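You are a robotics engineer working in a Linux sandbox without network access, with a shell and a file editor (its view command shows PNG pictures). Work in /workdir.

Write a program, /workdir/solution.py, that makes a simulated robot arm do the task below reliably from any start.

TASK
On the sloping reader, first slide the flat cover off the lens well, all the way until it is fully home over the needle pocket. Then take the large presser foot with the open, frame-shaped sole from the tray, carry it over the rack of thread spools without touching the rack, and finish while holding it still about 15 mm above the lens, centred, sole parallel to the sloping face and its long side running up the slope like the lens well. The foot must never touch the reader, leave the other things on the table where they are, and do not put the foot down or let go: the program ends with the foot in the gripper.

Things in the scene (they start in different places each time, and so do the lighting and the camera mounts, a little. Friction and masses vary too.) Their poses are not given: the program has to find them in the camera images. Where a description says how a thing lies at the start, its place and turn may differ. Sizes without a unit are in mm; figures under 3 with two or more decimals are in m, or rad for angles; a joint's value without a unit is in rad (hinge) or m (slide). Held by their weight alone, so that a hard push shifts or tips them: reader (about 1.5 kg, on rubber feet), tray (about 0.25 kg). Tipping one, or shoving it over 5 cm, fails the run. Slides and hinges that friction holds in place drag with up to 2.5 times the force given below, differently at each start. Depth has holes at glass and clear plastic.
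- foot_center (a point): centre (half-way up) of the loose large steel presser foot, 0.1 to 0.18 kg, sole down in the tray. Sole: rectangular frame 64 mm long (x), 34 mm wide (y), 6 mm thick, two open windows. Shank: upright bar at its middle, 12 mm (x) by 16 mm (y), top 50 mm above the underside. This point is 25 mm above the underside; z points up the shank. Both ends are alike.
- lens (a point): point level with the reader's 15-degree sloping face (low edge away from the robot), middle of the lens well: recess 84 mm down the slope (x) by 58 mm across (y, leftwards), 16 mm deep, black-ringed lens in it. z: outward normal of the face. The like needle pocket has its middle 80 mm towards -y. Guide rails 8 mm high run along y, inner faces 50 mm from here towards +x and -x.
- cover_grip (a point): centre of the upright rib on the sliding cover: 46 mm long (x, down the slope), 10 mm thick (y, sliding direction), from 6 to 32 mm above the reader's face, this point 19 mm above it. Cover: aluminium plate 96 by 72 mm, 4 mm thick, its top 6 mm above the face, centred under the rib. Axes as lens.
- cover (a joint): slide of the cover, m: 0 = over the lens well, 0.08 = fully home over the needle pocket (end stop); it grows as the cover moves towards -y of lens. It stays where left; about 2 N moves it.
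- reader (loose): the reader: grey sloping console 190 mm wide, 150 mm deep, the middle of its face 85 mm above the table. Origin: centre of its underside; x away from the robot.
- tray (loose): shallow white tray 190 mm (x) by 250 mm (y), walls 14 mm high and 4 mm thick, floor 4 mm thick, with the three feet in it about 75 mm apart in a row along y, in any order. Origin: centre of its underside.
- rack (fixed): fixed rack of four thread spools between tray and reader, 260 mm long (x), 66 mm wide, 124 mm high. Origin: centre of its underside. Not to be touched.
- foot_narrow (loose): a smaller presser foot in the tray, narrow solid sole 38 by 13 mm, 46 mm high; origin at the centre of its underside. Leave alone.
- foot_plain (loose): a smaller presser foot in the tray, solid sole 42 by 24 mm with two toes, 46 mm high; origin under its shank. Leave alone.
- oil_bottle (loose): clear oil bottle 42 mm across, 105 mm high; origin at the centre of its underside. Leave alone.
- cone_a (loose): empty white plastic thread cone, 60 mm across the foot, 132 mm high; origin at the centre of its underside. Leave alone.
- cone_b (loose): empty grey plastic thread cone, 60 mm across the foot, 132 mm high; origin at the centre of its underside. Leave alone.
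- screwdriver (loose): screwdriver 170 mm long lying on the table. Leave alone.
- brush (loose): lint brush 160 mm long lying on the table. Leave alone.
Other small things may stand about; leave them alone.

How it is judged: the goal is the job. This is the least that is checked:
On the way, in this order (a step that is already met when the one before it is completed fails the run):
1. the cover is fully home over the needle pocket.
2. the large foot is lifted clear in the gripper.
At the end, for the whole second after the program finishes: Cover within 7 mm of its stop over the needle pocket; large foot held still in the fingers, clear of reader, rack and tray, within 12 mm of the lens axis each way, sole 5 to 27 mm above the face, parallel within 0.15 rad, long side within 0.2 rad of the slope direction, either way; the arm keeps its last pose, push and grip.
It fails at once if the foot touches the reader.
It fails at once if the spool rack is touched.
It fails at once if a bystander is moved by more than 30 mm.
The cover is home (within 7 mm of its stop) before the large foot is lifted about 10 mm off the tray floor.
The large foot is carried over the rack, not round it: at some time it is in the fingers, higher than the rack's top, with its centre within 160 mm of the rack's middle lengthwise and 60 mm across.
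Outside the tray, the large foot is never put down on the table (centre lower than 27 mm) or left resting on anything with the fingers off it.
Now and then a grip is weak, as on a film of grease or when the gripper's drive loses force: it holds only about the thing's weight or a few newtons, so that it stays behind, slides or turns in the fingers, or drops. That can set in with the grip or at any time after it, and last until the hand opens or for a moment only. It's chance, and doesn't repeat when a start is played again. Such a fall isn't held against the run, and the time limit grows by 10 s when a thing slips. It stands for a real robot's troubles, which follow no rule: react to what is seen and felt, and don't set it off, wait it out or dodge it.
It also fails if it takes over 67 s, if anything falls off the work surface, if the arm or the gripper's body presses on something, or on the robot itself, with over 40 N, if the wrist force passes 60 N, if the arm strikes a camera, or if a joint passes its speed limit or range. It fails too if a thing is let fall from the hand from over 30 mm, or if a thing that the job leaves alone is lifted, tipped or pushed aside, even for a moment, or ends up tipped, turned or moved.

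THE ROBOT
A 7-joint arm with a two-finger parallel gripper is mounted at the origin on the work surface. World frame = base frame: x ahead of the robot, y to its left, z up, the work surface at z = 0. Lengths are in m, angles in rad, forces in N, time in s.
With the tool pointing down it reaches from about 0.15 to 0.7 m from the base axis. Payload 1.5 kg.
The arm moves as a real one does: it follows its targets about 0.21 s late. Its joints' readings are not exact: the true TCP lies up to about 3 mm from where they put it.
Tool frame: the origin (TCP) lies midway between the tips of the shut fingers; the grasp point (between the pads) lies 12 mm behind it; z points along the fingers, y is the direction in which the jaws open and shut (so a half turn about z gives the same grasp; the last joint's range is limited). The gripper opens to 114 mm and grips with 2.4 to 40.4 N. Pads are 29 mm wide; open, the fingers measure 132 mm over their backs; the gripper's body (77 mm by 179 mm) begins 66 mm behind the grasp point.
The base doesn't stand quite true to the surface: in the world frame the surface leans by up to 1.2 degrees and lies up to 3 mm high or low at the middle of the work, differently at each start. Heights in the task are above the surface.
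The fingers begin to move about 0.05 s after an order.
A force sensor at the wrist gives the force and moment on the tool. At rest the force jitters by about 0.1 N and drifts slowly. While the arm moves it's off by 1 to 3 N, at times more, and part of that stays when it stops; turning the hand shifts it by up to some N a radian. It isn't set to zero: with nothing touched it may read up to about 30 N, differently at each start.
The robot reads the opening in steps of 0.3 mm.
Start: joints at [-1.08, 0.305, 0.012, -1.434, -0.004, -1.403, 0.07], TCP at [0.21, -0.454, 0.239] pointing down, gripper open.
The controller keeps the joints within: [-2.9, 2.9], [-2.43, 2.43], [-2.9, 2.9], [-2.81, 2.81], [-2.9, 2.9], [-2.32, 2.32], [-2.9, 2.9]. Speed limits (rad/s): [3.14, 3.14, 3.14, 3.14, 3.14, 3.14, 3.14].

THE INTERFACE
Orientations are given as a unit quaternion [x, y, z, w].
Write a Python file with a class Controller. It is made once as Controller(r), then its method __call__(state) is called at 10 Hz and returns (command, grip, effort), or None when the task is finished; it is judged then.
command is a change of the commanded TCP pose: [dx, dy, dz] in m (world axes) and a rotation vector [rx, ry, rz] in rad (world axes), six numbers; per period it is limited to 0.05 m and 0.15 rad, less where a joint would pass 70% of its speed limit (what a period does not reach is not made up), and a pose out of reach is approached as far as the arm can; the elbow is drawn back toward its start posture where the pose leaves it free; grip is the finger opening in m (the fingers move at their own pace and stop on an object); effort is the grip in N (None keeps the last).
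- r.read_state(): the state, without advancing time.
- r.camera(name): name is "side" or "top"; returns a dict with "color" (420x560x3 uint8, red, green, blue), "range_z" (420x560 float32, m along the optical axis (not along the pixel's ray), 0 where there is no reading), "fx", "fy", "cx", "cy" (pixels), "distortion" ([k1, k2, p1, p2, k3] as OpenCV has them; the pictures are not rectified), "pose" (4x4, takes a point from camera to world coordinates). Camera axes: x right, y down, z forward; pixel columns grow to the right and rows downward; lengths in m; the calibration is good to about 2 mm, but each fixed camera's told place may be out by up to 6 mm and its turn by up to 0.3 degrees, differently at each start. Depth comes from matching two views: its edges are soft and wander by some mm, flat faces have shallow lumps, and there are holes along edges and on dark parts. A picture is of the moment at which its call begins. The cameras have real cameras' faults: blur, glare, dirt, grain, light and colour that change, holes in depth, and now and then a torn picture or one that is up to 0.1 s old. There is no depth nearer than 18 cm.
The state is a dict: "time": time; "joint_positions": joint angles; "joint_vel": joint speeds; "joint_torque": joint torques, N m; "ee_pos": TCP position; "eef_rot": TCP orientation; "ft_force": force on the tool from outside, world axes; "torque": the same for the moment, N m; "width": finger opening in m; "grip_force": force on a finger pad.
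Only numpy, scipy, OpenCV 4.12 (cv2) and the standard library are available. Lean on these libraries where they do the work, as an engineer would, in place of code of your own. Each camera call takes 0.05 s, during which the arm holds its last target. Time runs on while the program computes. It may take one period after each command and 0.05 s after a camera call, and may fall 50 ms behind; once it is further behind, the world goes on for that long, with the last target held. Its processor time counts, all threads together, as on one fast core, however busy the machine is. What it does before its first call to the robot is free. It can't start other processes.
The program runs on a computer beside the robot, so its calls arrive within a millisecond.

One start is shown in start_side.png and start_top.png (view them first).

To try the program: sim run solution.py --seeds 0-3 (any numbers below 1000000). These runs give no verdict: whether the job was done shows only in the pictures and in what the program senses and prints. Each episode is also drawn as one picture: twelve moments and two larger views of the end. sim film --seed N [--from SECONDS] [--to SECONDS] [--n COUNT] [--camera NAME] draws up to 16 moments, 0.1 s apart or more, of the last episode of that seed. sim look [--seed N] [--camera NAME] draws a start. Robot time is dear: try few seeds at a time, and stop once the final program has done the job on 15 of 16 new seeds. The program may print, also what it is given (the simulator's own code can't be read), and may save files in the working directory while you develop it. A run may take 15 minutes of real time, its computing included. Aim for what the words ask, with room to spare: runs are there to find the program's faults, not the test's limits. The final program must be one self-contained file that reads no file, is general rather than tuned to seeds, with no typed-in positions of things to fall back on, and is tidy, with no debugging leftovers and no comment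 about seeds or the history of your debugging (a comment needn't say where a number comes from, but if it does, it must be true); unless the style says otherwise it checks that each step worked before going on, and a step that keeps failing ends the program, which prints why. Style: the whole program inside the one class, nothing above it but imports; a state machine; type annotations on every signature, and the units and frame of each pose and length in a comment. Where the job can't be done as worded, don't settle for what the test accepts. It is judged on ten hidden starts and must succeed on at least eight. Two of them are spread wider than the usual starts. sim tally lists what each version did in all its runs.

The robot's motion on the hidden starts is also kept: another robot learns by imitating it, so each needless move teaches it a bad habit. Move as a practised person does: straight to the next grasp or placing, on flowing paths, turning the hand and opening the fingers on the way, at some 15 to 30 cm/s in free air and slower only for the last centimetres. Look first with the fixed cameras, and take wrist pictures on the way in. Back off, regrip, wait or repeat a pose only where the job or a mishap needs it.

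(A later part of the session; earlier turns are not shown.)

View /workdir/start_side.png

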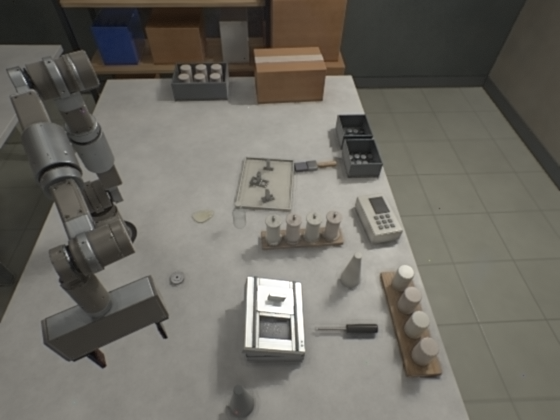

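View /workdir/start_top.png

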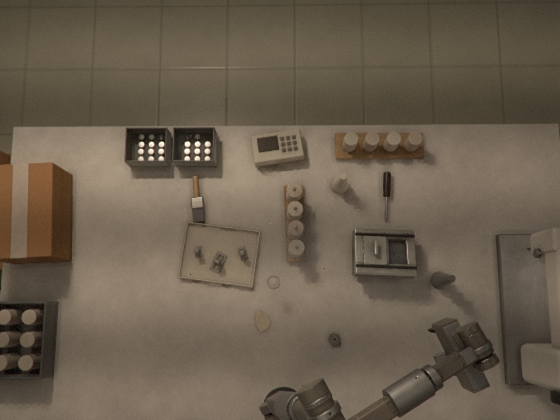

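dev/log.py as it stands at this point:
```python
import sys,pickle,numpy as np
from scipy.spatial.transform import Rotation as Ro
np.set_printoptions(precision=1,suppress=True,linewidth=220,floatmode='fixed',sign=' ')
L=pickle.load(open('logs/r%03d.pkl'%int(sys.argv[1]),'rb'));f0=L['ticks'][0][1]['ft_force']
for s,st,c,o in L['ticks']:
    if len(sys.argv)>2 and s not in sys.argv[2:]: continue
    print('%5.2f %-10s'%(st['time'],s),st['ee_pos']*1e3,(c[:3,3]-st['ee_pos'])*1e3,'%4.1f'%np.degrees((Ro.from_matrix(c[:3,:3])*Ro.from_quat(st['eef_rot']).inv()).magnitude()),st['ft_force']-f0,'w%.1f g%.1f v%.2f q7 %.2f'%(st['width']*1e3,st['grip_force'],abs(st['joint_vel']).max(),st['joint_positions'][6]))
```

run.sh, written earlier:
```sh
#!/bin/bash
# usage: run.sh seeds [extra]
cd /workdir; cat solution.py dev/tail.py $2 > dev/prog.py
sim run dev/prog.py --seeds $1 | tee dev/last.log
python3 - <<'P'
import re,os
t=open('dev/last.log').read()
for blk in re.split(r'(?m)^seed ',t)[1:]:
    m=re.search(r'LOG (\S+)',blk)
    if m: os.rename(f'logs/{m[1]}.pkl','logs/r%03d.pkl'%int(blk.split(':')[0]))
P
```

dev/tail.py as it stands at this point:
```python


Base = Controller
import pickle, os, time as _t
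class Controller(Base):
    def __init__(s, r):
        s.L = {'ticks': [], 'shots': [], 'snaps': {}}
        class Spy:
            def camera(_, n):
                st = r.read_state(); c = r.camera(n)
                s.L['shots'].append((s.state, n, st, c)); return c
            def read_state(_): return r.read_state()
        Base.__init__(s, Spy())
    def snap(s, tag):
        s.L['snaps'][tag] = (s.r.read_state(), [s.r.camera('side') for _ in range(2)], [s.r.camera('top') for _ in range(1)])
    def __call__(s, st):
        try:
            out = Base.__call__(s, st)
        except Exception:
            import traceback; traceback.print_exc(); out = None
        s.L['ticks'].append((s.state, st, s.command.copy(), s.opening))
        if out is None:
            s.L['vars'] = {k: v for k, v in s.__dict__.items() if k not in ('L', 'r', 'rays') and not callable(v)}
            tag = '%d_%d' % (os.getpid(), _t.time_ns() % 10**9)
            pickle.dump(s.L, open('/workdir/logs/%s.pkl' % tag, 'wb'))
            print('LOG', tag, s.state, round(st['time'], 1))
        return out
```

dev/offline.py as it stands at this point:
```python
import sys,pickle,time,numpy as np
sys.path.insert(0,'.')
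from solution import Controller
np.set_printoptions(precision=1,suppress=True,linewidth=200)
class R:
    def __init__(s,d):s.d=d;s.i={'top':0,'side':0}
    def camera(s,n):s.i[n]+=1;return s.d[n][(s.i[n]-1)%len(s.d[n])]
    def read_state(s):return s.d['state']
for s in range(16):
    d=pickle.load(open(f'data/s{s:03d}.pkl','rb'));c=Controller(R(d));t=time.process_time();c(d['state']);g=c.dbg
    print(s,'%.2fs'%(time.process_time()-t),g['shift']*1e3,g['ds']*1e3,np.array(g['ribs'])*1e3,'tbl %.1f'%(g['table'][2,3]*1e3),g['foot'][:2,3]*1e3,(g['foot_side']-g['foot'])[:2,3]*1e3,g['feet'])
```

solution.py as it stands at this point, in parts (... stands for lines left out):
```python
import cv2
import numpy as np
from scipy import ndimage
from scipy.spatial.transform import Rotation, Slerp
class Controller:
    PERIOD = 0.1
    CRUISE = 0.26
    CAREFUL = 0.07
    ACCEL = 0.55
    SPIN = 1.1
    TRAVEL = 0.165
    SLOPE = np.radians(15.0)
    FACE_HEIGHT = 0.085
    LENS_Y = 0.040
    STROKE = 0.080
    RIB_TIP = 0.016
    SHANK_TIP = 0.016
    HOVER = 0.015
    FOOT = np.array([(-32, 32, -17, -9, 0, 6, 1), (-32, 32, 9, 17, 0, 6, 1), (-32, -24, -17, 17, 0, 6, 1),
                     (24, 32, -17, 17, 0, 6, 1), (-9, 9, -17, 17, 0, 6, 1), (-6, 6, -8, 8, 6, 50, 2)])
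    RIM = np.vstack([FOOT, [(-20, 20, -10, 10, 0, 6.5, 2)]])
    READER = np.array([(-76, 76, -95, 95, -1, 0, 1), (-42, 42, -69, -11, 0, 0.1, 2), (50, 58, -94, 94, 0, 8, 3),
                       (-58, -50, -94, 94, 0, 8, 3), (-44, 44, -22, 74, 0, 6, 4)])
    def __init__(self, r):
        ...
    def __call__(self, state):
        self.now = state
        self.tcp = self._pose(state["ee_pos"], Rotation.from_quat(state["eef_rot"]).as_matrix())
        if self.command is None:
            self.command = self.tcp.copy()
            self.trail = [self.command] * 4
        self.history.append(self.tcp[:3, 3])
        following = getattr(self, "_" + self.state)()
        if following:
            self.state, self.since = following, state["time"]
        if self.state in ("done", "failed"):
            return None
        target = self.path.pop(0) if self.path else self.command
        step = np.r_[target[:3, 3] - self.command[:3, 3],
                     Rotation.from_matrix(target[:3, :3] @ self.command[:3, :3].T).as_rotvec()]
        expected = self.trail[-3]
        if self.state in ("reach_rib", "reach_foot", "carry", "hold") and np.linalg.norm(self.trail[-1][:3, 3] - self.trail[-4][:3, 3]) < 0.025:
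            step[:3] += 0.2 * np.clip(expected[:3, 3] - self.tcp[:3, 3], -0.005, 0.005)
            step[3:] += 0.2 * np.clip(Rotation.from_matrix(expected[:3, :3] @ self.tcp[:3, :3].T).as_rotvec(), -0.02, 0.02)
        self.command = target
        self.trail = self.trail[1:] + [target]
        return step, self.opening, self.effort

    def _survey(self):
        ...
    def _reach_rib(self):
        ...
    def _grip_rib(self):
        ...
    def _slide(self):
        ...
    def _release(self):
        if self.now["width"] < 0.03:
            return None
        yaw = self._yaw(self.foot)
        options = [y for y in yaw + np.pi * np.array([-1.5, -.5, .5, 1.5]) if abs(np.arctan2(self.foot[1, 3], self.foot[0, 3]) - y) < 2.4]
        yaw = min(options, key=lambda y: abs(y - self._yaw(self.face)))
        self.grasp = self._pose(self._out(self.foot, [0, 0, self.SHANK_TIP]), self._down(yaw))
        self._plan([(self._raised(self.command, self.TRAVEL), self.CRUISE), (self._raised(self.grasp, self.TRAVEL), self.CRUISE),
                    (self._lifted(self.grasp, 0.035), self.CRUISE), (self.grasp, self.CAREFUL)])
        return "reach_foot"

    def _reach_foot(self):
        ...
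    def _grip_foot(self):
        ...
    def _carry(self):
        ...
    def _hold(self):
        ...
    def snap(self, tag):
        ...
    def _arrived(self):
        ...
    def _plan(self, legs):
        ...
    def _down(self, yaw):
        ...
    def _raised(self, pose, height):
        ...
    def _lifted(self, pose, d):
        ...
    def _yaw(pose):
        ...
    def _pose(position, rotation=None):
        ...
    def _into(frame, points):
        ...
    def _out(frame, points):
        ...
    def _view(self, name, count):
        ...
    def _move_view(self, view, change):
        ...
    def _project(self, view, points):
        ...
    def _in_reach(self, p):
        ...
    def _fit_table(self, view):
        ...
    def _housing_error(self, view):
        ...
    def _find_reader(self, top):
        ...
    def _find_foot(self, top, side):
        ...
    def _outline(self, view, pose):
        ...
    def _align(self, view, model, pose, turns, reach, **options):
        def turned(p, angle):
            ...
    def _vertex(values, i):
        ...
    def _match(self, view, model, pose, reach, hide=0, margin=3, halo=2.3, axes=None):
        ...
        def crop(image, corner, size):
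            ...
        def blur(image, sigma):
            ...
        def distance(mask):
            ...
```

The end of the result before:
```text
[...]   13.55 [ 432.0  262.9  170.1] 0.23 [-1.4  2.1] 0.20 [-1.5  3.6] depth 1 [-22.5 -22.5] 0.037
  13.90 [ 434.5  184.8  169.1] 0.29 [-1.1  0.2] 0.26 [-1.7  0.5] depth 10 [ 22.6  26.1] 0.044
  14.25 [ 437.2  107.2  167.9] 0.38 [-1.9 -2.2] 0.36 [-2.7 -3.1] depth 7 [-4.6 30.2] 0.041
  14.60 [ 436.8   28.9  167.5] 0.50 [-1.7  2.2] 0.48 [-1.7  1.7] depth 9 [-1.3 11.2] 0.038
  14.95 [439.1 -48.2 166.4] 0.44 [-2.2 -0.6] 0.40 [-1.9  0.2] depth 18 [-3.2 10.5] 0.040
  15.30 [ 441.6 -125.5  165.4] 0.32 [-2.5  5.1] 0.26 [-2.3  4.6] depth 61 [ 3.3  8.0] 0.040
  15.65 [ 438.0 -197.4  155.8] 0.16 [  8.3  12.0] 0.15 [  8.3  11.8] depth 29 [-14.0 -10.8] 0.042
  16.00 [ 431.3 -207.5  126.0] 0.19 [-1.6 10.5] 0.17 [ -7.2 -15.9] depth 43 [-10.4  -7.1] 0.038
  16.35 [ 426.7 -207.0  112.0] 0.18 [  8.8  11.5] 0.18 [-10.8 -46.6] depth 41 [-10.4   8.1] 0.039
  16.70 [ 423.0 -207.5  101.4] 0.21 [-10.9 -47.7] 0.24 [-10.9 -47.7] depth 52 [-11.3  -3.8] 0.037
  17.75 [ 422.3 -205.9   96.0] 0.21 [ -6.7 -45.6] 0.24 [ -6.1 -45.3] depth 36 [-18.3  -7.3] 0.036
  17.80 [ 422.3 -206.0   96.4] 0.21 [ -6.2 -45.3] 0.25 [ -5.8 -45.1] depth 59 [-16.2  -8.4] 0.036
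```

```bash
cd /workdir; cp solution.py dev/v1_solution.py; cat > solution.py <<'E'
import cv2
import numpy as np
from scipy import ndimage
from scipy.spatial.transform import Rotation, Slerp


class Controller:
    """Slides the reader's cover home, then holds the large presser foot over the lens.

    A state machine: each state is a method that runs once per period and returns the name of
    the next state, or None to stay. Lengths are in m, angles in rad, forces in N and times in s
    unless a comment says otherwise. A pose is a 4x4 matrix from its own frame to the world frame.

    Frames:
      table  on the work surface, z along its normal, x and y nearly those of the world
      face   middle of the reader's sloping face, x down the slope, y leftwards, z outwards
      foot   middle of the sole's underside, x along the sole, z up the shank
      tool   the TCP, z along the fingers, y across the jaws
    """

    PERIOD = 0.1  # s
    CRUISE = 0.26  # m/s, in free air
    CAREFUL = 0.07  # m/s, for the last centimetres
    PUSHING = 0.09  # m/s, sliding the cover
    FEELING = 0.014  # m/s, feeling for the cover's end stop
    ACCELERATION = 0.55  # m/s^2
    SPIN = 1.1  # rad/s, turning the hand
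    TRAVEL = 0.170  # m above the table: lowest carried point in transit (the cones are 0.132 high)
    JAW_GAP = 0.040  # m, opening around the rib and around the shank
    GRIP = 35.0  # N
    TRIES = 4  # of each step
    DEADLINE = 65.0  # s

    SLOPE = np.radians(15.0)  # rad, of the face against the table
    FACE_HEIGHT = 0.085  # m, face origin above the table
    LENS_Y = 0.040  # m, face frame
    HOME_Y = -0.040  # m, face frame: the rib with the cover at its stop
    RIB_HALF = 0.005  # m, half the rib's thickness
    HOVER = 0.016  # m, sole above the face at the end
    TRAY_FLOOR = 0.004  # m above the table
    SHANK_TIP = 0.016  # m, foot frame: height of the fingertips in the grasp

    # Box models, one box a row: x from, x to, y from, y to, z from, z to (mm), part number.
    # Part HIDDEN blocks the view, but its own looks are not compared with the picture.
    HIDDEN = 1
    FOOT = np.array([(-32, 32, -17, -9, 0, 6, 2), (-32, 32, 9, 17, 0, 6, 2),  # foot frame
                     (-32, -24, -17, 17, 0, 6, 2), (24, 32, -17, 17, 0, 6, 2),
                     (-9, 9, -17, 17, 0, 6, 2), (-6, 6, -8, 8, 6, 50, HIDDEN)])
    RIM = np.vstack([FOOT, (-20, 20, -10, 10, 0, 6.5, HIDDEN)])  # what no small foot can fill
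    READER = np.array([(-76, 76, -95, 95, -1, 0, 2),  # face frame: the face,
                       (50, 58, -94, 94, 0, 8, 3), (-58, -50, -94, 94, 0, 8, 3),  # its rails,
                       (-42, 42, -69, -11, 0, 0.1, 4), (-42, 42, 11, 69, 0, 0.1, 4)])  # its recesses

    def __init__(self, r) -> None:
        cv2.setNumThreads(1)
        self.r = r
        self.state = "survey"
        self.since = 0.0  # s, when the state began
        self.tries: dict[str, int] = {}
        self.trail: list[np.ndarray] = []  # the latest commanded tool poses, newest last
        self.path: list[np.ndarray] = []  # tool poses still to command, one a period
        self.opening = self.JAW_GAP  # m
        self.rays: dict[str, np.ndarray] = {}  # per camera: each pixel's ray, camera frame, z = 1
        self.mount = {"side": np.eye(4), "top": np.eye(4)}  # told camera pose to true, world frame
        self.dbg = {}

    def __call__(self, state: dict) -> tuple[np.ndarray, float, float] | None:
        self.now = state
        self.tool = self._pose(state["ee_pos"], Rotation.from_quat(state["eef_rot"]).as_matrix())
        self.trail = self.trail or [self.tool] * 7
        following = getattr(self, "_" + self.state)()
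        if following:
            self.state, self.since = following, state["time"]
        if self.state in ("done", "failed"):
            return None
        target = self.path.pop(0) if self.path else self.trail[-1]
        command = self._between(self.trail[-1], target) + self._trim()
        self.trail = self.trail[1:] + [target]
        return command, self.opening, self.GRIP

    # ------------------------------------------------------------------ states

    def _survey(self) -> str | None:
        """Calibrates the cameras and finds the reader, the rack and the large foot."""
        side, top = self._view("side", 3), self._view("top", 4)
        tables = [self._fit_table(view) for view in (side, top)]
        shift = self._housing_error(side)
        self.table = self._pose(tables[0][:3, 3] - shift, self._mean_turn(tables))
        for view, table in zip((side, top), tables):
            self._remount(view, self.table @ np.linalg.inv(table))

        rough = self._find_reader(top)
        if rough is None:
            return self._retry("the reader is not to be seen", "survey")
        faces = [self._fit_reader(view, rough) for view in (side, top)]
        self._remount(top, self._pose(faces[0][:3, 3] - faces[1][:3, 3]))
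        self.face = self._pose(faces[0][:3, 3], self._mean_turn(faces))
        self.rib_y = self._find_rib([side, top], self.face)
        self.foot = self._find_foot(top, side)
        if self.rib_y is None or self.foot is None:
            return self._retry("the cover's rib or the large foot is not to be seen", "survey")
        self.rack = self._find_rack(top)
        self.dbg.update(shift=shift, ds=(faces[0] - faces[1])[:3, 3], face=self.face.copy(), rib=self.rib_y)
        return self._start_push()

    def _start_push(self) -> str:
        """Plans one stroke: down astride the rib, then along the rails with one pad against it."""
        hand = self._upright(self._yaw(self.face))
        # Face frame. The fingertips sink a little on the way, so that the pad's friction presses
        # the reader down on its feet rather than lifting it.
        end = self.HOME_Y + self.RIB_HALF - self.JAW_GAP / 2
        above, astride, home, beyond = (
            self._pose(self._out(self.face, point), hand) for point in
            ([0, self.rib_y, 0.046], [0, self.rib_y, 0.021], [0, end - 0.002, 0.017], [0, end - 0.018, 0.016]))
        above[:3, 3] = self._backed(astride, 0.025)[:3, 3]
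        self._plan(self._ascent(self.TRAVEL) + [(self._raised(astride, self.TRAVEL), self.CRUISE), (above, self.CRUISE),
                   (astride, self.CAREFUL), (home, self.PUSHING), (beyond, self.FEELING)])
        self.opening = self.JAW_GAP
        self.stroke: list[tuple[float, float]] = []  # rib's y (m, face frame), resisting force (N)
        return "push_cover"

    def _push_cover(self) -> str | None:
        """Pushes until the end stop is felt: the force rises above the slide's drag."""
        tip = self._into(self.face, self.tool[:3, 3])
        if tip[2] < 0.025:
            self.stroke.append((tip[1] + self.JAW_GAP / 2 - self.RIB_HALF, self.now["ft_force"] @ self.face[:3, 1]))
        sliding = [force for y, force in self.stroke if self.HOME_Y + 0.006 < y < self.rib_y]
        if len(self.stroke) > 1 and self.stroke[-1][0] < self.HOME_Y + 0.006:
            (before, _), (y, force) = self.stroke[-2:]
            rise = force - np.median(sliding[-5:] or [self.stroke[0][1]])
            if rise > (1.5 if before - y < 0.0005 else 3.5):
                self.path = []
                self.dbg['stop'] = (y, rise, np.median(sliding[-5:]) - self.stroke[0][1])
        if self.path:
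            return None
        eased = self._pose(self.tool[:3, 3] + 0.008 * self.face[:3, 1], self.trail[-1][:3, :3])
        self.cover_checked = False
        return self._start_reach([(eased, self.CRUISE), (self._raised(eased, self.TRAVEL), self.CRUISE)])

    def _start_reach(self, legs: list[tuple[np.ndarray, float]]) -> str:
        self.grasp = self._choose_grasp()
        self._plan(legs + [(self._raised(self.grasp, self.TRAVEL), self.CRUISE),
                           (self._backed(self.grasp, 0.040), self.CRUISE), (self.grasp, self.CAREFUL)])
        self.opening = self.JAW_GAP
        return "reach_foot"

    def _reach_foot(self) -> str | None:
        if not self._arrived():
            return None
        self.opening = 0.0
        return "grip_foot"

    def _grip_foot(self) -> str | None:
        if not self.cover_checked:
            side = self._view("side", 2)
            self.cover_checked = True
            f = self._fit_reader(side, self.face, home=True)
            self.dbg['refit'] = (self._into(self.face, f[:3, 3]), self._yaw(f) - self._yaw(self.face), self._find_rib([side], self.face))
            return None
        if self.now["grip_force"] < 0.5 * self.GRIP and self._elapsed() < 1.0:
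            return None
        self.held = np.linalg.inv(self.tool) @ self.foot
        self.dbg['held'] = self.held.copy()
        self.held = np.linalg.inv(self.grasp) @ self.foot
        self.held[2, 3] = self.dbg['held'][2, 3]
        lens = self.face @ self._pose([0, self.LENS_Y, self.HOVER])
        goals = [lens @ np.diag([s, s, 1, 1]) @ np.linalg.inv(self.held) for s in (1, -1)]
        self.goal = max(goals, key=lambda g: np.trace(g[:3, :3].T @ self.grasp[:3, :3]))
        h = self.TRAVEL + self.SHANK_TIP
        self._plan([(self._raised(self.trail[-1], h), self.CRUISE), (self._raised(self._backed(self.goal, 0.07), h), self.CRUISE),
                    (self._backed(self.goal, 0.04), self.CRUISE), (self.goal, self.CAREFUL)])
        return "carry"

    def _carry(self) -> str | None:
        if np.linalg.norm(self.tool[:3, 3] - self.goal[:3, 3]) < 0.08:
            self.r.camera("side")
        return "hold" if self._arrived() else None

    def _hold(self) -> str | None:
        self.r.camera("side")
        if self._elapsed() < 0.5:
            return None
        self.r.camera("top")
        print({k: v for k, v in self.dbg.items() if k in ('stop', 'refit', 'feet', 'rib')})
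        return "done"

    def _retry(self, why: str, following: str) -> str:
        self.tries[why] = self.tries.get(why, 0) + 1
        if self.tries[why] >= self.TRIES:
            print(f"Stopped after {self.TRIES} tries: {why}.")
            return "failed"
        print(f"Trying again: {why}.")
        return following

    def _elapsed(self) -> float:
        return self.now["time"] - self.since

    # ------------------------------------------------------------------ motion

    def _arrived(self) -> bool:
        return not self.path and np.linalg.norm(self.trail[-1][:3, 3] - self.tool[:3, 3]) < 0.004

    def _trim(self) -> np.ndarray:
        """A small addition to the command (m, rad; world axes) that removes steady tracking error."""
        trim = np.zeros(6)
        points = np.array([pose[:3, 3] for pose in self.trail])
        chord = points[-1] - points[0]
        across = np.eye(3) - np.outer(chord, chord) / (chord @ chord + 1e-12)
        straight = np.abs((points - points[0]) @ across).max() < 0.001
        if straight and self.state not in ("survey", "grip_foot") and not (self.state == "push_cover" and self.stroke):
            error = self._between(self.tool, self.trail[-3])
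            trim[:3] = 0.12 * np.clip(across @ error[:3], -0.006, 0.006)
            if np.linalg.norm(self._between(self.trail[0], self.trail[-1])[3:]) < 0.005:
                trim[3:] = 0.12 * np.clip(error[3:], -0.03, 0.03)
        return trim

    def _ascent(self, height: float) -> list[tuple[np.ndarray, float]]:
        """The leg straight up to a height above the table, if the TCP is lower than that."""
        low = self._into(self.table, self.trail[-1][:3, 3])[2] < height - 0.005
        return [(self._raised(self.trail[-1], height), self.CRUISE)] if low else []

    def _plan(self, legs: list[tuple[np.ndarray, float]]) -> None:
        """Sets the path through (tool pose, top speed) legs, with rounded corners and ramped speed."""
        poses = [self.trail[-1]] + [pose for pose, _ in legs]
        corners = np.array([pose[:3, 3] for pose in poses])
        lengths = np.maximum(np.linalg.norm(np.diff(corners, axis=0), axis=1), 1e-6)
        headings = np.diff(corners, axis=0) / lengths[:, None]
        knots = np.r_[0, np.cumsum(lengths)]
        along = np.linspace(0, knots[-1], 1000)
        points = np.column_stack([np.interp(along, knots, axis) for axis in corners.T])
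        for i in range(1, len(legs)):
            radius = min(0.08, 0.65 * lengths[i - 1], 0.65 * lengths[i])
            bulge = np.maximum(radius - abs(along - knots[i]), 0) ** 2 / (4 * radius)
            points += np.outer(bulge, headings[i] - headings[i - 1])
        slerp = Slerp(knots, Rotation.from_matrix([pose[:3, :3] for pose in poses]))
        turns = slerp(along)

        steps = np.linalg.norm(np.diff(points, axis=0), axis=1) + 1e-9
        angles = (turns[1:] * turns[:-1].inv()).magnitude() + 1e-12
        limit = np.array([speed for _, speed in legs])[np.searchsorted(knots, along[1:-1]) - 1]
        square = np.r_[0, np.minimum(limit, self.SPIN * (steps / angles)[1:]), 0] ** 2
        ramp = 2 * self.ACCELERATION * np.r_[0, np.cumsum(steps)]
        square = np.minimum(np.minimum.accumulate(square - ramp) + ramp,
                            np.minimum.accumulate((square + ramp)[::-1])[::-1] - ramp)
        speed = np.sqrt(np.maximum(square, 1e-12))
        times = np.r_[0, np.cumsum(2 * steps / (speed[1:] + speed[:-1]))]
        ticks = np.linspace(0, times[-1], int(np.ceil(times[-1] / self.PERIOD)) + 1)[1:]
        places = np.column_stack([np.interp(ticks, times, axis) for axis in points.T])
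        self.path = [self._pose(*pair) for pair in zip(places, slerp(np.interp(ticks, times, along)).as_matrix())]

    def _choose_grasp(self) -> np.ndarray:
        yaw = self._yaw(self.foot)
        options = [y for y in yaw + np.pi * np.array([-1.5, -.5, .5, 1.5]) if abs(np.arctan2(self.foot[1, 3], self.foot[0, 3]) - y) < 2.4]
        yaw = min(options, key=lambda y: abs(y - self._yaw(self.face)))
        return self._pose(self._out(self.foot, [0, 0, self.SHANK_TIP]), self._upright(yaw))

    def _upright(self, yaw: float) -> np.ndarray:
        """Tool orientation square to the table, with the tool's x at this yaw."""
        return self.table[:3, :3] @ Rotation.from_euler("ZX", [yaw, np.pi]).as_matrix()

    def _raised(self, pose: np.ndarray, height: float) -> np.ndarray:
        """The pose moved along the table's normal to a height above the table."""
        rise = height - self._into(self.table, pose[:3, 3])[2]
        return self._pose(pose[:3, 3] + rise * self.table[:3, 2], pose[:3, :3])

    def _backed(self, tool: np.ndarray, distance: float) -> np.ndarray:
        """The tool pose drawn back along the fingers."""
        return tool @ self._pose([0, 0, -distance])

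    # ------------------------------------------------------------------ cameras

    def _view(self, name: str, count: int) -> dict:
        """Several pictures merged: log brightness, and a world point (or NaN) for each pixel."""
        shots = [self.r.camera(name) for _ in range(count)]
        first = shots[0]
        matrix = np.array([[first["fx"], 0, first["cx"]], [0, first["fy"], first["cy"]], [0, 0, 1]])
        distortion = np.asarray(first["distortion"], float)
        if name not in self.rays:
            rows, columns = first["range_z"].shape
            pixels = np.dstack(np.meshgrid(np.arange(columns), np.arange(rows))).astype(np.float32)
            flat = cv2.undistortPoints(pixels.reshape(-1, 1, 2), matrix, distortion)
            self.rays[name] = np.dstack([flat.reshape(rows, columns, 2), np.ones((rows, columns), np.float32)])
        grey = np.mean([cv2.cvtColor(shot["color"], cv2.COLOR_RGB2GRAY) for shot in shots], axis=0, dtype=np.float32)
        depths = np.array([shot["range_z"] for shot in shots])
        seen = (depths > 0).sum(axis=0, dtype=np.float32)
        depth = np.where(seen > 0, depths.sum(axis=0) / np.maximum(seen, 1), np.nan)
        pose = self.mount[name] @ first["pose"]
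        return {"name": name, "matrix": matrix, "distortion": distortion, "pose": pose, "shade": np.log(grey + 8),
                "points": self._out(pose, self.rays[name] * depth[..., None])}

    def _remount(self, view: dict, change: np.ndarray) -> None:
        """Corrects a camera's pose, for this view and later ones, by a motion in the world frame."""
        self.mount[view["name"]] = change @ self.mount[view["name"]]
        view["pose"] = change @ view["pose"]
        view["points"] = self._out(change, view["points"])

    def _project(self, view: dict, points: np.ndarray) -> np.ndarray:
        """Pixels (column, row) of world points."""
        local = self._into(view["pose"], points).reshape(-1, 3)
        return cv2.projectPoints(local, np.zeros(3), np.zeros(3), view["matrix"], view["distortion"])[0].reshape(-1, 2)

    def _fit_table(self, view: dict) -> np.ndarray:
        """The table frame as this camera sees it."""
        points = view["points"][::2, ::2].reshape(-1, 3)
        points = points[self._in_reach(points) & (abs(points[:, 2]) < 0.035)]
        middle = np.array([0.45, 0.0])  # m, world x and y: middle of the arm's reach
        design = np.c_[points[:, :2] - middle, np.ones(len(points))]
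        keep = np.ones(len(points), bool)
        for band in (0.012, 0.008, 0.006, 0.006):
            plane = np.linalg.lstsq(design[keep], points[keep, 2], rcond=None)[0]
            keep = abs(design @ plane - points[:, 2]) < band
        return self._pose([*middle, plane[2]], Rotation.from_rotvec([plane[1], -plane[0], 0]).as_matrix())

    def _housing_error(self, view: dict) -> np.ndarray:
        """How far (m, world axes) the camera sees the gripper's housing from where the arm puts it."""
        half, back = 0.020, -0.1835  # m, tool frame: the housing's broad faces (x) and its back (z)
        x, y, z = self._into(self.tool, view["points"].reshape(-1, 3)).T
        facing = np.sign(self._into(self.tool, view["pose"][:3, 3])[0])
        flank = (abs(x - facing * half) < 0.015) & (abs(y) < 0.11) & (abs(z - back - 0.04) < 0.025)
        lid = (abs(x) < 0.011) & (abs(abs(y) - 0.055) < 0.02) & (abs(z - back) < 0.015)
        if min(flank.sum(), lid.sum()) < 50:
            return np.zeros(3)
        front = np.median(x[flank])
        ends = np.percentile(y[flank & (abs(x - front) < 0.004)], [1, 99])
        return self.tool[:3, :3] @ [front - facing * half, ends.mean(), np.median(z[lid]) - back]

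    # ------------------------------------------------------------------ finding things

    def _find_reader(self, top: dict) -> np.ndarray | None:
        """Rough face pose: the largest patch in reach at the height of the face."""
        points = self._into(self.table, top["points"])
        mask = (abs(points[..., 2] - self.FACE_HEIGHT - 0.01) < 0.04) & self._in_reach(top["points"])
        labels, count = ndimage.label(ndimage.binary_opening(mask, iterations=2))
        if count == 0:
            return None
        patch = points[labels == 1 + np.argmax(np.bincount(labels.ravel())[1:])]
        centre, size, angle = cv2.minAreaRect(patch[:, :2].astype(np.float32))
        if abs(min(size) - 0.15) > 0.03 or abs(max(size) - 0.19) > 0.04:
            return None
        yaw = np.radians((angle + (90 if size[0] < size[1] else 0)) % 180 - 90)
        return self.table @ self._pose([*centre, self.FACE_HEIGHT], Rotation.from_euler("ZY", [yaw, self.SLOPE]).as_matrix())

    def _fit_reader(self, view: dict, rough: np.ndarray, home: bool = False) -> np.ndarray:
        """Face pose from the rails and the open recess; wherever the cover may lie is left out."""
        cover = (-44, 44, -74, 22, 0, 6, self.HIDDEN) if home else (-44, 44, -22, 74, 0, 6, self.HIDDEN)
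        model = np.vstack([self.READER, cover])
        return self._align(view, model, rough, np.radians([-3, -1.5, 0, 1.5, 3]), 8, small=False)[1]

    def _find_rib(self, views: list[dict], face: np.ndarray) -> float | None:
        """The rib's y in the face frame."""
        x, y, z = self._into(face, np.vstack([view["points"].reshape(-1, 3) for view in views])).T
        rib = (abs(x) < 0.03) & (abs(y) < 0.07) & (z > 0.016) & (z < 0.045)
        return float(np.average(y[rib], weights=z[rib] - 0.016)) if rib.sum() > 10 else None

    def _find_rack(self, top: dict):
        return None

    def _find_foot(self, top: dict, side: dict) -> np.ndarray | None:
        """Pose of the large foot: of the things with a shank, the one with the frame-shaped sole."""
        z = self._into(self.table, top["points"])[..., 2].astype(np.float32)
        weight = cv2.GaussianBlur(np.isfinite(z).astype(np.float32), (0, 0), 1.3)
        height = cv2.GaussianBlur(np.nan_to_num(z), (0, 0), 1.3) / np.maximum(weight, 1e-3)
        window = np.ones((13, 13), np.uint8)
        ground = cv2.morphologyEx(height, cv2.MORPH_OPEN, window)
        peaks = (height == cv2.dilate(height, window)) & (height - ground > 0.013) & (height < 0.06) & (abs(ground) < 0.02)
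        tall = self._into(self.table, side["points"].reshape(-1, 3))
        tall = tall[tall[:, 2] > 0.031]
        camera = np.linalg.inv(self.table) @ top["pose"]
        found = []
        for ray in self.rays["top"][peaks] @ camera[:3, :3].T:
            spot = (camera[:3, 3] + ray * (0.035 - camera[2, 3]) / ray[2])[:2]  # m, table frame
            guess = self.table @ self._pose([*spot, self.TRAY_FLOOR])
            if not self._in_reach(guess[:3, 3]) or (np.linalg.norm(tall[:, :2] - spot, axis=1) < 0.025).sum() < 3:
                continue
            pose = self._align(top, self.FOOT, guess, np.radians(np.arange(-96, 97, 12)), 4)[1]
            aside = self._match(side, np.vstack([self.FOOT[:-1], (*self.FOOT[-1, :6], 3)]), pose, 3)[1]
            evidence = [self._match(view, self.RIM, p, 1)[0] * self._outline(view, p) for view, p in ((top, pose), (side, aside))]
            found.append((np.sqrt(np.prod(evidence)), pose, aside))
        found.sort(key=lambda item: -item[0])
        self.dbg["feet"] = [round(float(f[0]), 3) for f in found]
        self.dbg["foot_side"] = found[0][2]
        return found[0][1]

    def _outline(self, view: dict, foot: np.ndarray) -> float:
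        """Geometric mean of the picture's contrast across six stretches of the sole's outline."""
        stretches = [((x, -13), (x, 13)) for x in (-32, 32)]  # mm, foot frame
        stretches += [((10 * sign, y), (30 * sign, y)) for sign in (-1, 1) for y in (-17, 17)]
        contrast = []
        for ends in stretches:
            a, b = self._project(view, self._out(foot, np.c_[ends, [4, 4]] / 1000))
            normal = np.array([a[1] - b[1], b[0] - a[0]]) / np.linalg.norm(b - a)
            grid = np.linspace(a, b, 6) + np.arange(-2, 2.1, 0.5)[:, None, None] * normal
            profile = cv2.remap(view["shade"], grid.astype(np.float32), None, cv2.INTER_LINEAR).mean(axis=1)
            contrast.append(abs(profile[2:] - profile[:-2]).max() + 1e-4)
        return float(np.exp(np.log(contrast).mean()))

    def _align(self, view: dict, model: np.ndarray, pose: np.ndarray, turns: np.ndarray, reach: int,
               small: bool = True) -> tuple[float, np.ndarray]:
        """As _match, also trying evenly spaced turns about the table's normal."""
        def turned(start: np.ndarray, angle: float) -> np.ndarray:
            return self._pose(start[:3, 3], Rotation.from_rotvec(angle * self.table[:3, 2]).as_matrix() @ start[:3, :3])

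        fits = [self._match(view, model, turned(pose, angle), reach, small) for angle in turns]
        scores = np.array([score for score, _ in fits])
        best = int(scores.argmax())
        finer = turned(fits[best][1], self._vertex(scores, best) * (turns[1] - turns[0]))
        return self._match(view, model, finer, 1, small)

    def _match(self, view: dict, model: np.ndarray, pose: np.ndarray, reach: int,
               small: bool = True) -> tuple[float, np.ndarray]:
        """Slides a model over the table, up to `reach` pixels, to where it best explains the picture.

        Metal may look lighter or darker than its ground, so the shade of each part is fitted freely;
        for a small thing, so are those of its side faces and of the shadow hugging it.
        Returns the share of the picture's variance explained, and the pose.
        """
        zoom, margin = 2, 3 if small else 1  # samples a pixel; pixels of ground around the model

        def crop(image: np.ndarray, corner: np.ndarray, size: np.ndarray) -> np.ndarray:
            warp = np.array([[1 / zoom, 0, corner[0]], [0, 1 / zoom, corner[1]]])
            return cv2.warpAffine(image, warp, tuple(size), flags=cv2.INTER_LINEAR | cv2.WARP_INVERSE_MAP,
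                                  borderMode=cv2.BORDER_REPLICATE)

        def blur(image: np.ndarray, pixels: float) -> np.ndarray:
            return cv2.GaussianBlur(image.astype(np.float32), (0, 0), pixels * zoom)

        def distance(mask: np.ndarray) -> np.ndarray:
            return cv2.distanceTransform((~mask).astype(np.uint8), cv2.DIST_L2, 3) / zoom

        lows, highs = model[:, 0:6:2] / 1000, model[:, 1:6:2] / 1000
        hull = self._project(view, self._out(pose, np.stack(np.meshgrid(*zip(lows.min(0), highs.max(0))), -1)))
        corner = hull.min(0) - margin - 1
        size = np.ceil((hull.max(0) + margin + 1 - corner) * zoom).astype(int)

        # Cast each sample's ray at the boxes and note the face that it meets first.
        camera = (np.linalg.inv(pose) @ view["pose"]).astype(np.float32)
        slowness = 1 / (camera[:3, :3] @ crop(self.rays[view["name"]], corner, size).reshape(-1, 3).T + 1e-9)
        nearest = np.full(slowness.shape[1], np.inf, np.float32)
        faces = np.zeros(slowness.shape[1], int)
        for low, high, part in zip(lows, highs, model[:, 6]):
            a, b = [(end - camera[:3, 3]).astype(np.float32)[:, None] * slowness for end in (low, high)]
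            entries = np.minimum(a, b)
            entry = entries.max(0)
            hit = (entry < np.maximum(a, b).min(0)) & (entry < nearest)
            nearest[hit] = entry[hit]
            faces[hit] = 3 * part + (entries[:, hit].argmax(0) if small else 0)
        faces = faces.reshape(size[1], size[0])
        body = faces > 0
        window = (distance(body) <= margin) & (distance(faces // 3 == self.HIDDEN) > 1.5)

        # Regress the picture on the blurred faces, at every shift at once.
        areas = np.bincount(faces[window], minlength=1)
        layers = [np.ones(body.shape, np.float32)]
        layers += [blur(faces == k, 0.85) for k in range(1, len(areas)) if areas[k] > 4 * zoom ** 2]
        if small:
            layers.append(blur(blur(body, 2.3) * ~body, 0.85))
        patch = crop(view["shade"], corner - reach, size + 2 * reach * zoom)
        patch -= patch.mean()
        template = np.zeros(body.shape, np.float32)
        energy = []
        for column in np.linalg.qr(np.column_stack([layer[window] for layer in layers]))[0].T:
            template[window] = column
            energy.append(cv2.matchTemplate(patch, template, cv2.TM_CCORR) ** 2)
        spread = cv2.matchTemplate(patch ** 2, window.astype(np.float32), cv2.TM_CCORR) - energy[0]
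        score = sum(energy[1:]) / (spread + window.sum() * 0.04 ** 2)

        row, column = np.unravel_index(score.argmax(), score.shape)
        shift = np.array([column + self._vertex(score[row], column), row + self._vertex(score[:, column], row)])
        axes = self.table[:3, :2]
        probes = self._project(view, pose[:3, 3] + np.vstack([np.zeros(3), 0.001 * axes.T]))
        move = axes @ np.linalg.solve((probes[1:] - probes[0]).T / 0.001, shift / zoom - reach)
        return float(score[row, column]), self._pose(pose[:3, 3] + move, pose[:3, :3])

    # ------------------------------------------------------------------ geometry

    @staticmethod
    def _pose(position: np.ndarray | list, rotation: np.ndarray | None = None) -> np.ndarray:
        pose = np.eye(4)
        pose[:3, 3] = position
        if rotation is not None:
            pose[:3, :3] = rotation
        return pose

    @staticmethod
    def _into(frame: np.ndarray, points: np.ndarray | list) -> np.ndarray:
        """World points in a frame."""
        return (np.asarray(points) - frame[:3, 3]) @ frame[:3, :3]

    @staticmethod
    def _out(frame: np.ndarray, points: np.ndarray | list) -> np.ndarray:
        """A frame's points in the world."""
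        return np.asarray(points) @ frame[:3, :3].T + frame[:3, 3]

    @staticmethod
    def _between(start: np.ndarray, end: np.ndarray) -> np.ndarray:
        """Shift (m) and rotation vector (rad), world axes, from one pose to another."""
        return np.r_[end[:3, 3] - start[:3, 3], Rotation.from_matrix(end[:3, :3] @ start[:3, :3].T).as_rotvec()]

    @staticmethod
    def _mean_turn(poses: list[np.ndarray]) -> np.ndarray:
        return Rotation.from_matrix([pose[:3, :3] for pose in poses]).mean().as_matrix()

    @staticmethod
    def _yaw(pose: np.ndarray) -> float:
        """Heading of the frame's x axis about the world's z."""
        return float(np.arctan2(pose[1, 0], pose[0, 0]))

    @staticmethod
    def _in_reach(points: np.ndarray) -> np.ndarray:
        """Which world points lie over the part of the table that the arm can work on."""
        return (points[..., 0] > 0.15) & (points[..., 0] < 0.75) & (abs(points[..., 1]) < 0.62)

    @staticmethod
    def _vertex(values: np.ndarray, i: int) -> float:
        """Offset from index i of the peak of the parabola through it and its neighbours."""
        if i in (0, len(values) - 1):
            return 0.0
        return float(0.5 * (values[i - 1] - values[i + 1]) / (values[i - 1] - 2 * values[i] + values[i + 1] - 1e-12))
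E
sed -i 's/s.command.copy()/s.trail[-1].copy()/' dev/tail.py
sed -i "s/np.array(g\['ribs'\])\*1e3,'tbl %.1f'%(g\['table'\]\[2,3\]\*1e3),g\['foot'\]\[:2,3\]\*1e3,(g\['foot_side'\]-g\['foot'\])/round(g['rib']*1e3),c.foot[:2,3]*1e3,(g['foot_side']-c.foot)/" dev/offline.py
OMP_NUM_THREADS=1 python3 dev/offline.py | head -4; dev/run.sh 1-2; python3 dev/log.py 2 push_cover reach_foot grip_foot
```

```text
0 0.90s [-0.7 -1.   0.8] [-5.9 -2.8 -0. ] 25 [411.9 455.9] [-4.  -6.7] [0.065, 0.018, 0.013]
1 0.76s [ 3.8 -1.1 -0.8] [  4.6 -13.4  -0.1] 27 [426.6 137.3] [ 1.3 -3.7] [0.121, 0.026, 0.009]
2 0.83s [ 4.9  4.4 -3.8] [-1.   7.1  0.1] 26 [427.4 406.3] [-0.3 -4.4] [0.073, 0.008, 0.006]
3 0.68s [ 1.7  2.  -1.4] [2.6 5.4 0.1] 35 [488.7 208.9] [ 2.1 -1.2] [0.116, 0.025, 0.01]
seed 1: ran (14.13 s, 0.38 s of it while the program computed)
  peaks (forces smoothed over 0.04 s; joint_speed as a share of its limit): {'wrist_N': 13.33, 'joint_speed': 0.43}
  printed:
    {'feet': [0.122, 0.026, 0.009], 'rib': 0.025821116609367825, 'stop': (np.float64(-0.03811655582532358), np.float64(4.2081615861671775), np.float64(5.072795472600282)), 'refit': (array([2.53975594e-04, 1.26706605e-04, 6.80525554e-05]), 0.00323940877298709, -0.03957953781632046)}
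    LOG 15792_395103681 done 12.7
seed 2: ran (15.84 s, 0.29 s of it while the program computed)
  peaks (forces smoothed over 0.04 s; joint_speed as a share of its limit): {'wrist_N': 12.53, 'joint_speed': 0.19}
  printed:
    {'feet': [0.074, 0.008, 0.006], 'rib': 0.0273168519300491, 'stop': (np.float64(-0.04358522348952209), np.float64(4.185899724720814), np.float64(4.724588623763436)), 'refit': (array([ 3.37304555e-05, -5.96627865e-03,  9.03804831e-06]), -0.00032425762838439454, -0.045910980219006484)}
    LOG 15793_506035548 done 14.4
seed 1 drawn, picture: /workdir/pics/film_24_1.png
seed 2 drawn, picture: /workdir/pics/film_24_2.png
2 run
 0.00 push_cover [ 212.8 -451.3  236.5] [ 1.8  2.0 -0.6]  0.4 [ 0.0  0.0  0.0] w114.2 g0.0 v0.01 q7 0.07
 0.74 push_cover [ 212.6 -451.3  236.5] [ 7.2  7.9 -2.4]  1.7 [-0.1  0.1  0.0] w111.9 g0.0 v0.00 q7 0.07
 0.84 push_cover [ 212.5 -451.4  237.0] [16.2 17.9 -5.9]  3.8 [-0.3 -0.2  0.0] w102.0 g0.0 v0.03 q7 0.07
 0.94 push_cover [ 212.8 -450.2  237.1] [ 28.2  30.4 -10.2]  6.5 [-0.5 -0.3  0.3] w90.8 g0.0 v0.10 q7 0.07
 1.04 push_cover [ 215.4 -445.3  235.4] [ 41.3  43.1 -13.8]  9.3 [-1.0 -0.5  0.5] w79.6 g0.0 v0.18 q7 0.06
 1.14 push_cover [ 224.9 -435.4  232.5] [ 48.6  52.1 -16.6] 11.2 [-0.9 -1.1  1.0] w68.4 g0.0 v0.25 q7 0.05
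 1.24 push_cover [ 240.2 -420.9  228.2] [ 50.1  56.3 -18.0] 12.0 [-0.7 -0.3  0.1] w56.9 g0.0 v0.30 q7 0.04
 1.34 push_cover [ 258.1 -403.0  223.2] [ 49.0  57.2 -18.7] 12.1 [-0.1 -0.6 -1.2] w45.7 g0.0 v0.38 q7 0.02
 1.44 push_cover [ 274.7 -385.0  217.9] [ 49.2  57.8 -19.0] 12.3 [-0.4  0.3 -0.9] w40.8 g0.0 v0.34 q7 0.01
 1.54 push_cover [ 291.0 -366.5  212.2] [ 49.7  58.1 -19.0] 12.3 [-0.1  1.1 -1.3] w40.1 g0.0 v0.36 q7 -0.01
 1.64 push_cover [ 307.4 -347.7  206.5] [ 50.1  58.1 -19.0] 12.4 [ 0.5  0.2 -0.4] w40.1 g0.0 v0.37 q7 -0.02
 1.74 push_cover [ 323.8 -328.7  200.6] [ 50.4  57.9 -18.8] 12.4 [-0.4 -0.1 -0.2] w40.1 g0.0 v0.37 q7 -0.04
 1.84 push_cover [ 340.2 -309.8  194.8] [ 50.8  57.7 -18.7] 12.4 [ 1.0  0.6 -0.3] w40.1 g0.0 v0.38 q7 -0.05
 1.94 push_cover [ 356.6 -290.8  189.7] [ 51.1  57.3 -19.7] 12.4 [-1.5  0.7 -0.4] w40.1 g0.0 v0.38 q7 -0.06
 2.04 push_cover [ 373.0 -271.9  185.6] [ 45.3  50.4 -29.9] 11.3 [-0.1  0.5  0.5] w40.1 g0.0 v0.38 q7 -0.08
 2.14 push_cover [ 389.3 -253.2  179.8] [ 31.1  34.0 -40.3]  7.2 [-0.2  1.0  0.6] w40.1 g0.0 v0.37 q7 -0.09
 2.24 push_cover [ 404.0 -237.1  170.6] [ 16.4  18.1 -42.3]  3.7 [ 0.0  1.5  0.5] w40.1 g0.0 v0.31 q7 -0.10
 2.34 push_cover [ 412.5 -226.7  157.6] [  8.0   7.8 -36.5]  1.6 [ 0.3  1.4  0.0] w40.1 g0.0 v0.32 q7 -0.11
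 2.44 push_cover [ 417.2 -220.5  144.6] [  3.3   1.5 -30.4]  0.7 [-0.5  1.3 -0.2] w40.1 g0.0 v0.29 q7 -0.11
 2.54 push_cover [ 418.3 -219.2  133.6] [  1.6  -1.8 -26.0]  0.6 [ 0.0  1.2  0.3] w40.1 g0.0 v0.24 q7 -0.11
 2.64 push_cover [ 417.9 -220.0  124.2] [  0.6  -6.5 -21.8]  0.5 [-0.2  0.9 -0.3] w40.1 g0.0 v0.20 q7 -0.11
 2.74 push_cover [ 417.2 -221.7  116.1] [ -1.1 -13.2 -15.6]  0.5 [ 0.2  1.7 -0.5] w40.1 g0.0 v0.17 q7 -0.11
 2.84 push_cover [ 416.1 -225.2  109.3] [ -2.3 -18.3  -9.4]  0.4 [-0.1  1.3 -0.7] w40.1 g0.0 v0.13 q7 -0.12
 2.94 push_cover [ 414.7 -230.1  104.5] [ -3.2 -22.0  -5.1]  0.4 [ 0.2  1.4 -0.2] w40.1 g0.0 v0.16 q7 -0.14
 3.04 push_cover [ 412.0 -234.4  100.9] [ -2.9 -26.3  -2.1]  0.0 [ 1.8  4.9  3.7] w40.1 g2.4 v0.12 q7 -0.16
 3.14 push_cover [ 410.7 -239.1  100.3] [ -3.9 -30.2  -2.0]  0.2 [ 1.3  5.8  5.4] w40.1 g2.6 v0.14 q7 -0.17
 3.24 push_cover [ 408.4 -247.9   99.5] [ -3.9 -30.0  -1.8]  0.2 [ 1.3  5.4  4.9] w40.1 g2.6 v0.21 q7 -0.19
 3.34 push_cover [ 406.2 -256.4   98.7] [ -4.1 -30.1  -1.6]  0.2 [ 1.6  5.8  5.7] w40.1 g2.6 v0.21 q7 -0.21
 3.44 push_cover [ 404.0 -265.0   98.1] [ -4.2 -30.0  -1.5]  0.2 [ 0.9  6.3  5.6] w40.1 g2.6 v0.20 q7 -0.23
 3.54 push_cover [ 401.8 -273.5   97.5] [ -3.3 -26.1  -1.3]  0.2 [ 2.0  6.4  5.3] w40.1 g2.6 v0.20 q7 -0.26
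 3.64 push_cover [ 399.6 -282.0   97.0] [ -1.4 -19.0  -0.8]  0.2 [ 1.1  5.3  5.5] w40.1 g2.6 v0.18 q7 -0.27
 3.74 push_cover [ 397.6 -289.4   96.5] [  0.2 -12.9  -0.5]  0.1 [ 1.2  5.5  5.0] w40.1 g2.6 v0.15 q7 -0.29
 3.84 push_cover [ 395.9 -295.8   96.2] [ 1.4 -7.9 -0.3]  0.1 [ 1.0  5.7  5.3] w40.1 g2.5 v0.11 q7 -0.30
 3.94 push_cover [ 394.9 -299.8   96.0] [ 2.1 -5.2 -0.2]  0.1 [ 1.9  6.0  4.7] w40.1 g2.5 v0.08 q7 -0.31
 4.04 push_cover [ 394.7 -300.5   95.9] [ 1.9 -5.9 -0.1]  0.1 [ 1.3  8.3  6.7] w40.1 g3.7 v0.06 q7 -0.32
 4.14 reach_foot [ 394.7 -300.5   95.8] [ 2.0 -3.2  0.0]  0.3 [  1.1  10.2   8.0] w40.1 g4.7 v0.04 q7 -0.32
 4.24 reach_foot [ 394.6 -301.6   95.7] [ 2.1  5.6  1.5]  0.3 [  1.4  10.0   7.8] w40.1 g4.5 v0.04 q7 -0.33
 4.34 reach_foot [ 393.9 -304.2   95.8] [  2.7  11.3  13.8]  0.1 [ 2.3  7.1  5.0] w40.1 g3.4 v0.05 q7 -0.33
 4.44 reach_foot [ 393.9 -304.3   96.0] [  2.6  11.4  32.2]  0.2 [ 1.1  5.0  2.5] w40.1 g2.0 v0.07 q7 -0.33
 4.54 reach_foot [ 393.1 -304.0   98.8] [  3.6  18.7  51.7]  0.6 [ 0.6  1.2 -1.3] w40.1 g0.3 v0.14 q7 -0.32
 4.64 reach_foot [ 387.7 -300.1  109.9] [  9.8  36.0  54.0]  4.4 [-1.2  1.4  0.4] w40.1 g0.0 v0.39 q7 -0.31
 4.74 reach_foot [ 389.3 -298.5  126.9] [  9.2  59.8  38.9]  8.0 [ 0.6  0.3  0.5] w40.1 g0.0 v0.27 q7 -0.31
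 4.84 reach_foot [ 388.0 -290.6  144.1] [ 11.7  77.4  22.2] 10.6 [-0.3  1.5 -0.2] w40.1 g0.0 v0.32 q7 -0.31
 4.94 reach_foot [ 390.7 -274.7  157.0] [ 10.0  87.1   9.7] 11.7 [ 0.1  0.2  0.1] w40.1 g0.0 v0.32 q7 -0.32
 5.04 reach_foot [ 394.4 -249.6  162.6] [  7.4  87.6   4.5] 11.6 [-1.6  1.2 -0.2] w40.1 g0.0 v0.40 q7 -0.33
 5.14 reach_foot [ 397.2 -222.4  165.0] [  5.7  85.9   2.4] 11.4 [-0.6  1.3 -0.3] w40.1 g0.0 v0.37 q7 -0.34
 5.24 reach_foot [ 398.2 -198.0  166.3] [  5.8  87.0   1.6] 11.5 [-0.0  1.4 -0.5] w40.1 g0.0 v0.40 q7 -0.34
 5.34 reach_foot [ 399.9 -172.2  167.1] [  5.3  86.8   1.2] 11.5 [-0.4  1.5 -0.4] w40.1 g0.0 v0.40 q7 -0.35
 5.44 reach_foot [ 401.3 -146.7  167.6] [  4.9  86.9   1.1] 11.5 [-0.9  1.6  0.4] w40.1 g0.0 v0.42 q7 -0.35
 5.54 reach_foot [ 402.8 -121.2  168.1] [  4.5  86.8   1.0] 11.5 [-1.8  1.4  0.6] w40.1 g0.0 v0.43 q7 -0.35
 5.64 reach_foot [404.3 -95.5 168.5] [  4.1  86.8   1.0] 11.4 [-0.5  2.2 -0.3] w40.1 g0.0 v0.44 q7 -0.35
 5.74 reach_foot [405.8 -69.8 168.9] [  3.7  86.6   1.0] 11.5 [ 0.2  0.9  0.4] w40.1 g0.0 v0.45 q7 -0.34
 5.84 reach_foot [407.4 -44.2 169.3] [  3.3  86.5   1.0] 11.5 [-0.9  1.6  0.8] w40.1 g0.0 v0.45 q7 -0.34
 5.94 reach_foot [408.8 -18.6 169.7] [  2.9  86.5   1.1] 11.5 [-1.3  0.6 -0.3] w40.1 g0.0 v0.46 q7 -0.33
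 6.04 reach_foot [ 410.2    7.0  170.0] [  2.6  86.5   1.2] 11.5 [-1.5  2.5  0.9] w40.1 g0.0 v0.46 q7 -0.33
 6.14 reach_foot [ 410.3   32.4  170.1] [  3.6  86.6   1.5] 11.4 [-1.2  1.7 -0.4] w40.1 g0.0 v0.46 q7 -0.32
 6.24 reach_foot [ 409.2   57.3  170.7] [  5.8  87.2   1.3] 11.4 [-1.7  1.2  0.0] w40.1 g0.0 v0.46 q7 -0.31
 6.34 reach_foot [ 410.4   82.6  171.3] [  5.7  87.5   1.1] 11.4 [-1.1  3.0 -0.2] w40.1 g0.0 v0.45 q7 -0.31
 6.44 reach_foot [ 411.9  107.9  171.8] [  5.3  87.7   1.0] 11.4 [-0.5  2.4  0.3] w40.1 g0.0 v0.45 q7 -0.30
 6.54 reach_foot [ 413.5  133.3  172.2] [  4.7  87.9   1.0] 11.4 [ 0.1  1.3 -0.1] w40.1 g0.0 v0.44 q7 -0.30
 6.64 reach_foot [ 415.2  158.7  172.7] [  4.2  88.0   1.0] 11.4 [-2.4  1.0 -1.1] w40.1 g0.0 v0.44 q7 -0.30
 6.74 reach_foot [ 416.9  183.8  173.0] [  3.5  88.5   1.0] 11.5 [-0.1  1.9 -0.5] w40.1 g0.0 v0.43 q7 -0.30
 6.84 reach_foot [ 419.0  207.9  173.4] [  2.6  89.9   1.1] 11.7 [-0.4  2.0  0.5] w40.1 g0.0 v0.43 q7 -0.30
 6.94 reach_foot [ 421.1  232.2  173.8] [  1.6  91.2   1.1] 11.9 [-0.6  1.9  0.7] w40.1 g0.0 v0.41 q7 -0.30
 7.04 reach_foot [ 422.6  257.9  174.2] [ 1.2 91.0 -0.1] 12.0 [-1.5  2.7 -0.0] w40.1 g0.0 v0.42 q7 -0.30
 7.14 reach_foot [ 423.6  284.0  174.5] [ 1.2 89.2 -7.9] 12.8 [ 0.4  1.4  0.9] w40.1 g0.0 v0.45 q7 -0.31
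 7.24 reach_foot [ 425.0  309.9  174.4] [  0.8  82.2 -24.6] 12.0 [-1.3  1.1  1.1] w40.1 g0.0 v0.46 q7 -0.33
 7.34 reach_foot [ 426.6  335.2  171.3] [ -0.2  66.4 -45.1]  8.3 [-3.2  1.9  0.6] w40.1 g0.0 v0.39 q7 -0.35
 7.44 reach_foot [ 428.7  359.2  162.4] [ -2.1  44.8 -59.7]  4.9 [-1.6  1.6  1.1] w40.1 g0.0 v0.39 q7 -0.37
 7.54 reach_foot [ 428.5  377.3  146.4] [ -1.7  26.9 -62.1]  2.8 [-2.0  2.9  0.6] w40.1 g0.0 v0.36 q7 -0.37
 7.64 reach_foot [ 429.9  388.8  127.4] [ -3.0  15.6 -56.3]  1.9 [-1.4  1.8  0.6] w40.1 g0.0 v0.49 q7 -0.37
 7.74 reach_foot [ 430.8  394.1  107.7] [ -3.9  10.4 -44.7]  1.6 [-2.1  1.7 -0.8] w40.1 g0.0 v0.41 q7 -0.37
 7.84 reach_foot [ 431.0  396.2   90.4] [ -4.0   8.5 -34.2]  1.5 [-2.9  0.5 -1.0] w40.1 g0.0 v0.33 q7 -0.37
 7.94 reach_foot [ 431.0  396.9   77.2] [ -4.0   7.9 -27.9]  1.4 [-2.4  1.5 -0.2] w40.1 g0.0 v0.24 q7 -0.37
 8.04 reach_foot [ 429.2  398.3   66.7] [ -2.1   6.6 -24.3]  1.2 [-2.2  2.2  0.1] w40.1 g0.0 v0.19 q7 -0.38
 8.14 reach_foot [ 427.0  400.2   58.0] [  0.1   4.8 -22.5]  0.9 [-2.2  1.8  0.4] w40.1 g0.0 v0.17 q7 -0.38
 8.24 reach_foot [ 425.8  401.1   50.1] [  1.3   4.0 -21.3]  0.7 [-2.1  1.9 -0.1] w40.1 g0.0 v0.16 q7 -0.38
 8.34 reach_foot [ 425.1  401.9   42.7] [  2.1   3.3 -16.6]  0.6 [-2.1  1.8  0.3] w40.1 g0.0 v0.14 q7 -0.39
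 8.44 reach_foot [ 424.7  402.5   35.7] [ 2.5  2.6 -9.5]  0.5 [-1.5  1.1 -0.2] w40.1 g0.0 v0.12 q7 -0.39
 8.54 reach_foot [ 424.5  403.0   30.4] [ 2.7  2.1 -4.2]  0.3 [-1.6  1.9 -0.2] w40.1 g0.0 v0.11 q7 -0.40
 8.64 reach_foot [ 424.0  402.8   27.0] [ 3.2  2.3 -0.9]  0.2 [-1.6  1.3 -0.1] w40.1 g0.0 v0.10 q7 -0.40
 8.74 reach_foot [ 423.2  402.1   25.0] [ 4.0  3.0  1.1]  0.2 [-1.8  1.7 -0.5] w40.1 g0.0 v0.09 q7 -0.41
 8.84 reach_foot [ 423.4  402.0   24.8] [ 3.8  3.1  1.4]  0.3 [-2.2  1.4  0.3] w40.1 g0.0 v0.09 q7 -0.41
 8.94 grip_foot  [ 424.7  403.3   25.2] [ 2.5  1.8  1.0]  0.1 [-2.1  1.7 -0.1] w40.1 g0.0 v0.08 q7 -0.42
 9.04 grip_foot  [ 425.9  404.6   25.4] [ 1.3  0.5  0.8]  0.2 [-2.0  1.5  0.1] w37.5 g0.0 v0.08 q7 -0.42
 9.24 grip_foot  [ 426.3  405.8   25.6] [ 0.9 -0.6  0.6]  0.2 [-1.9  1.7 -0.2] w16.8 g0.0 v0.04 q7 -0.43
```

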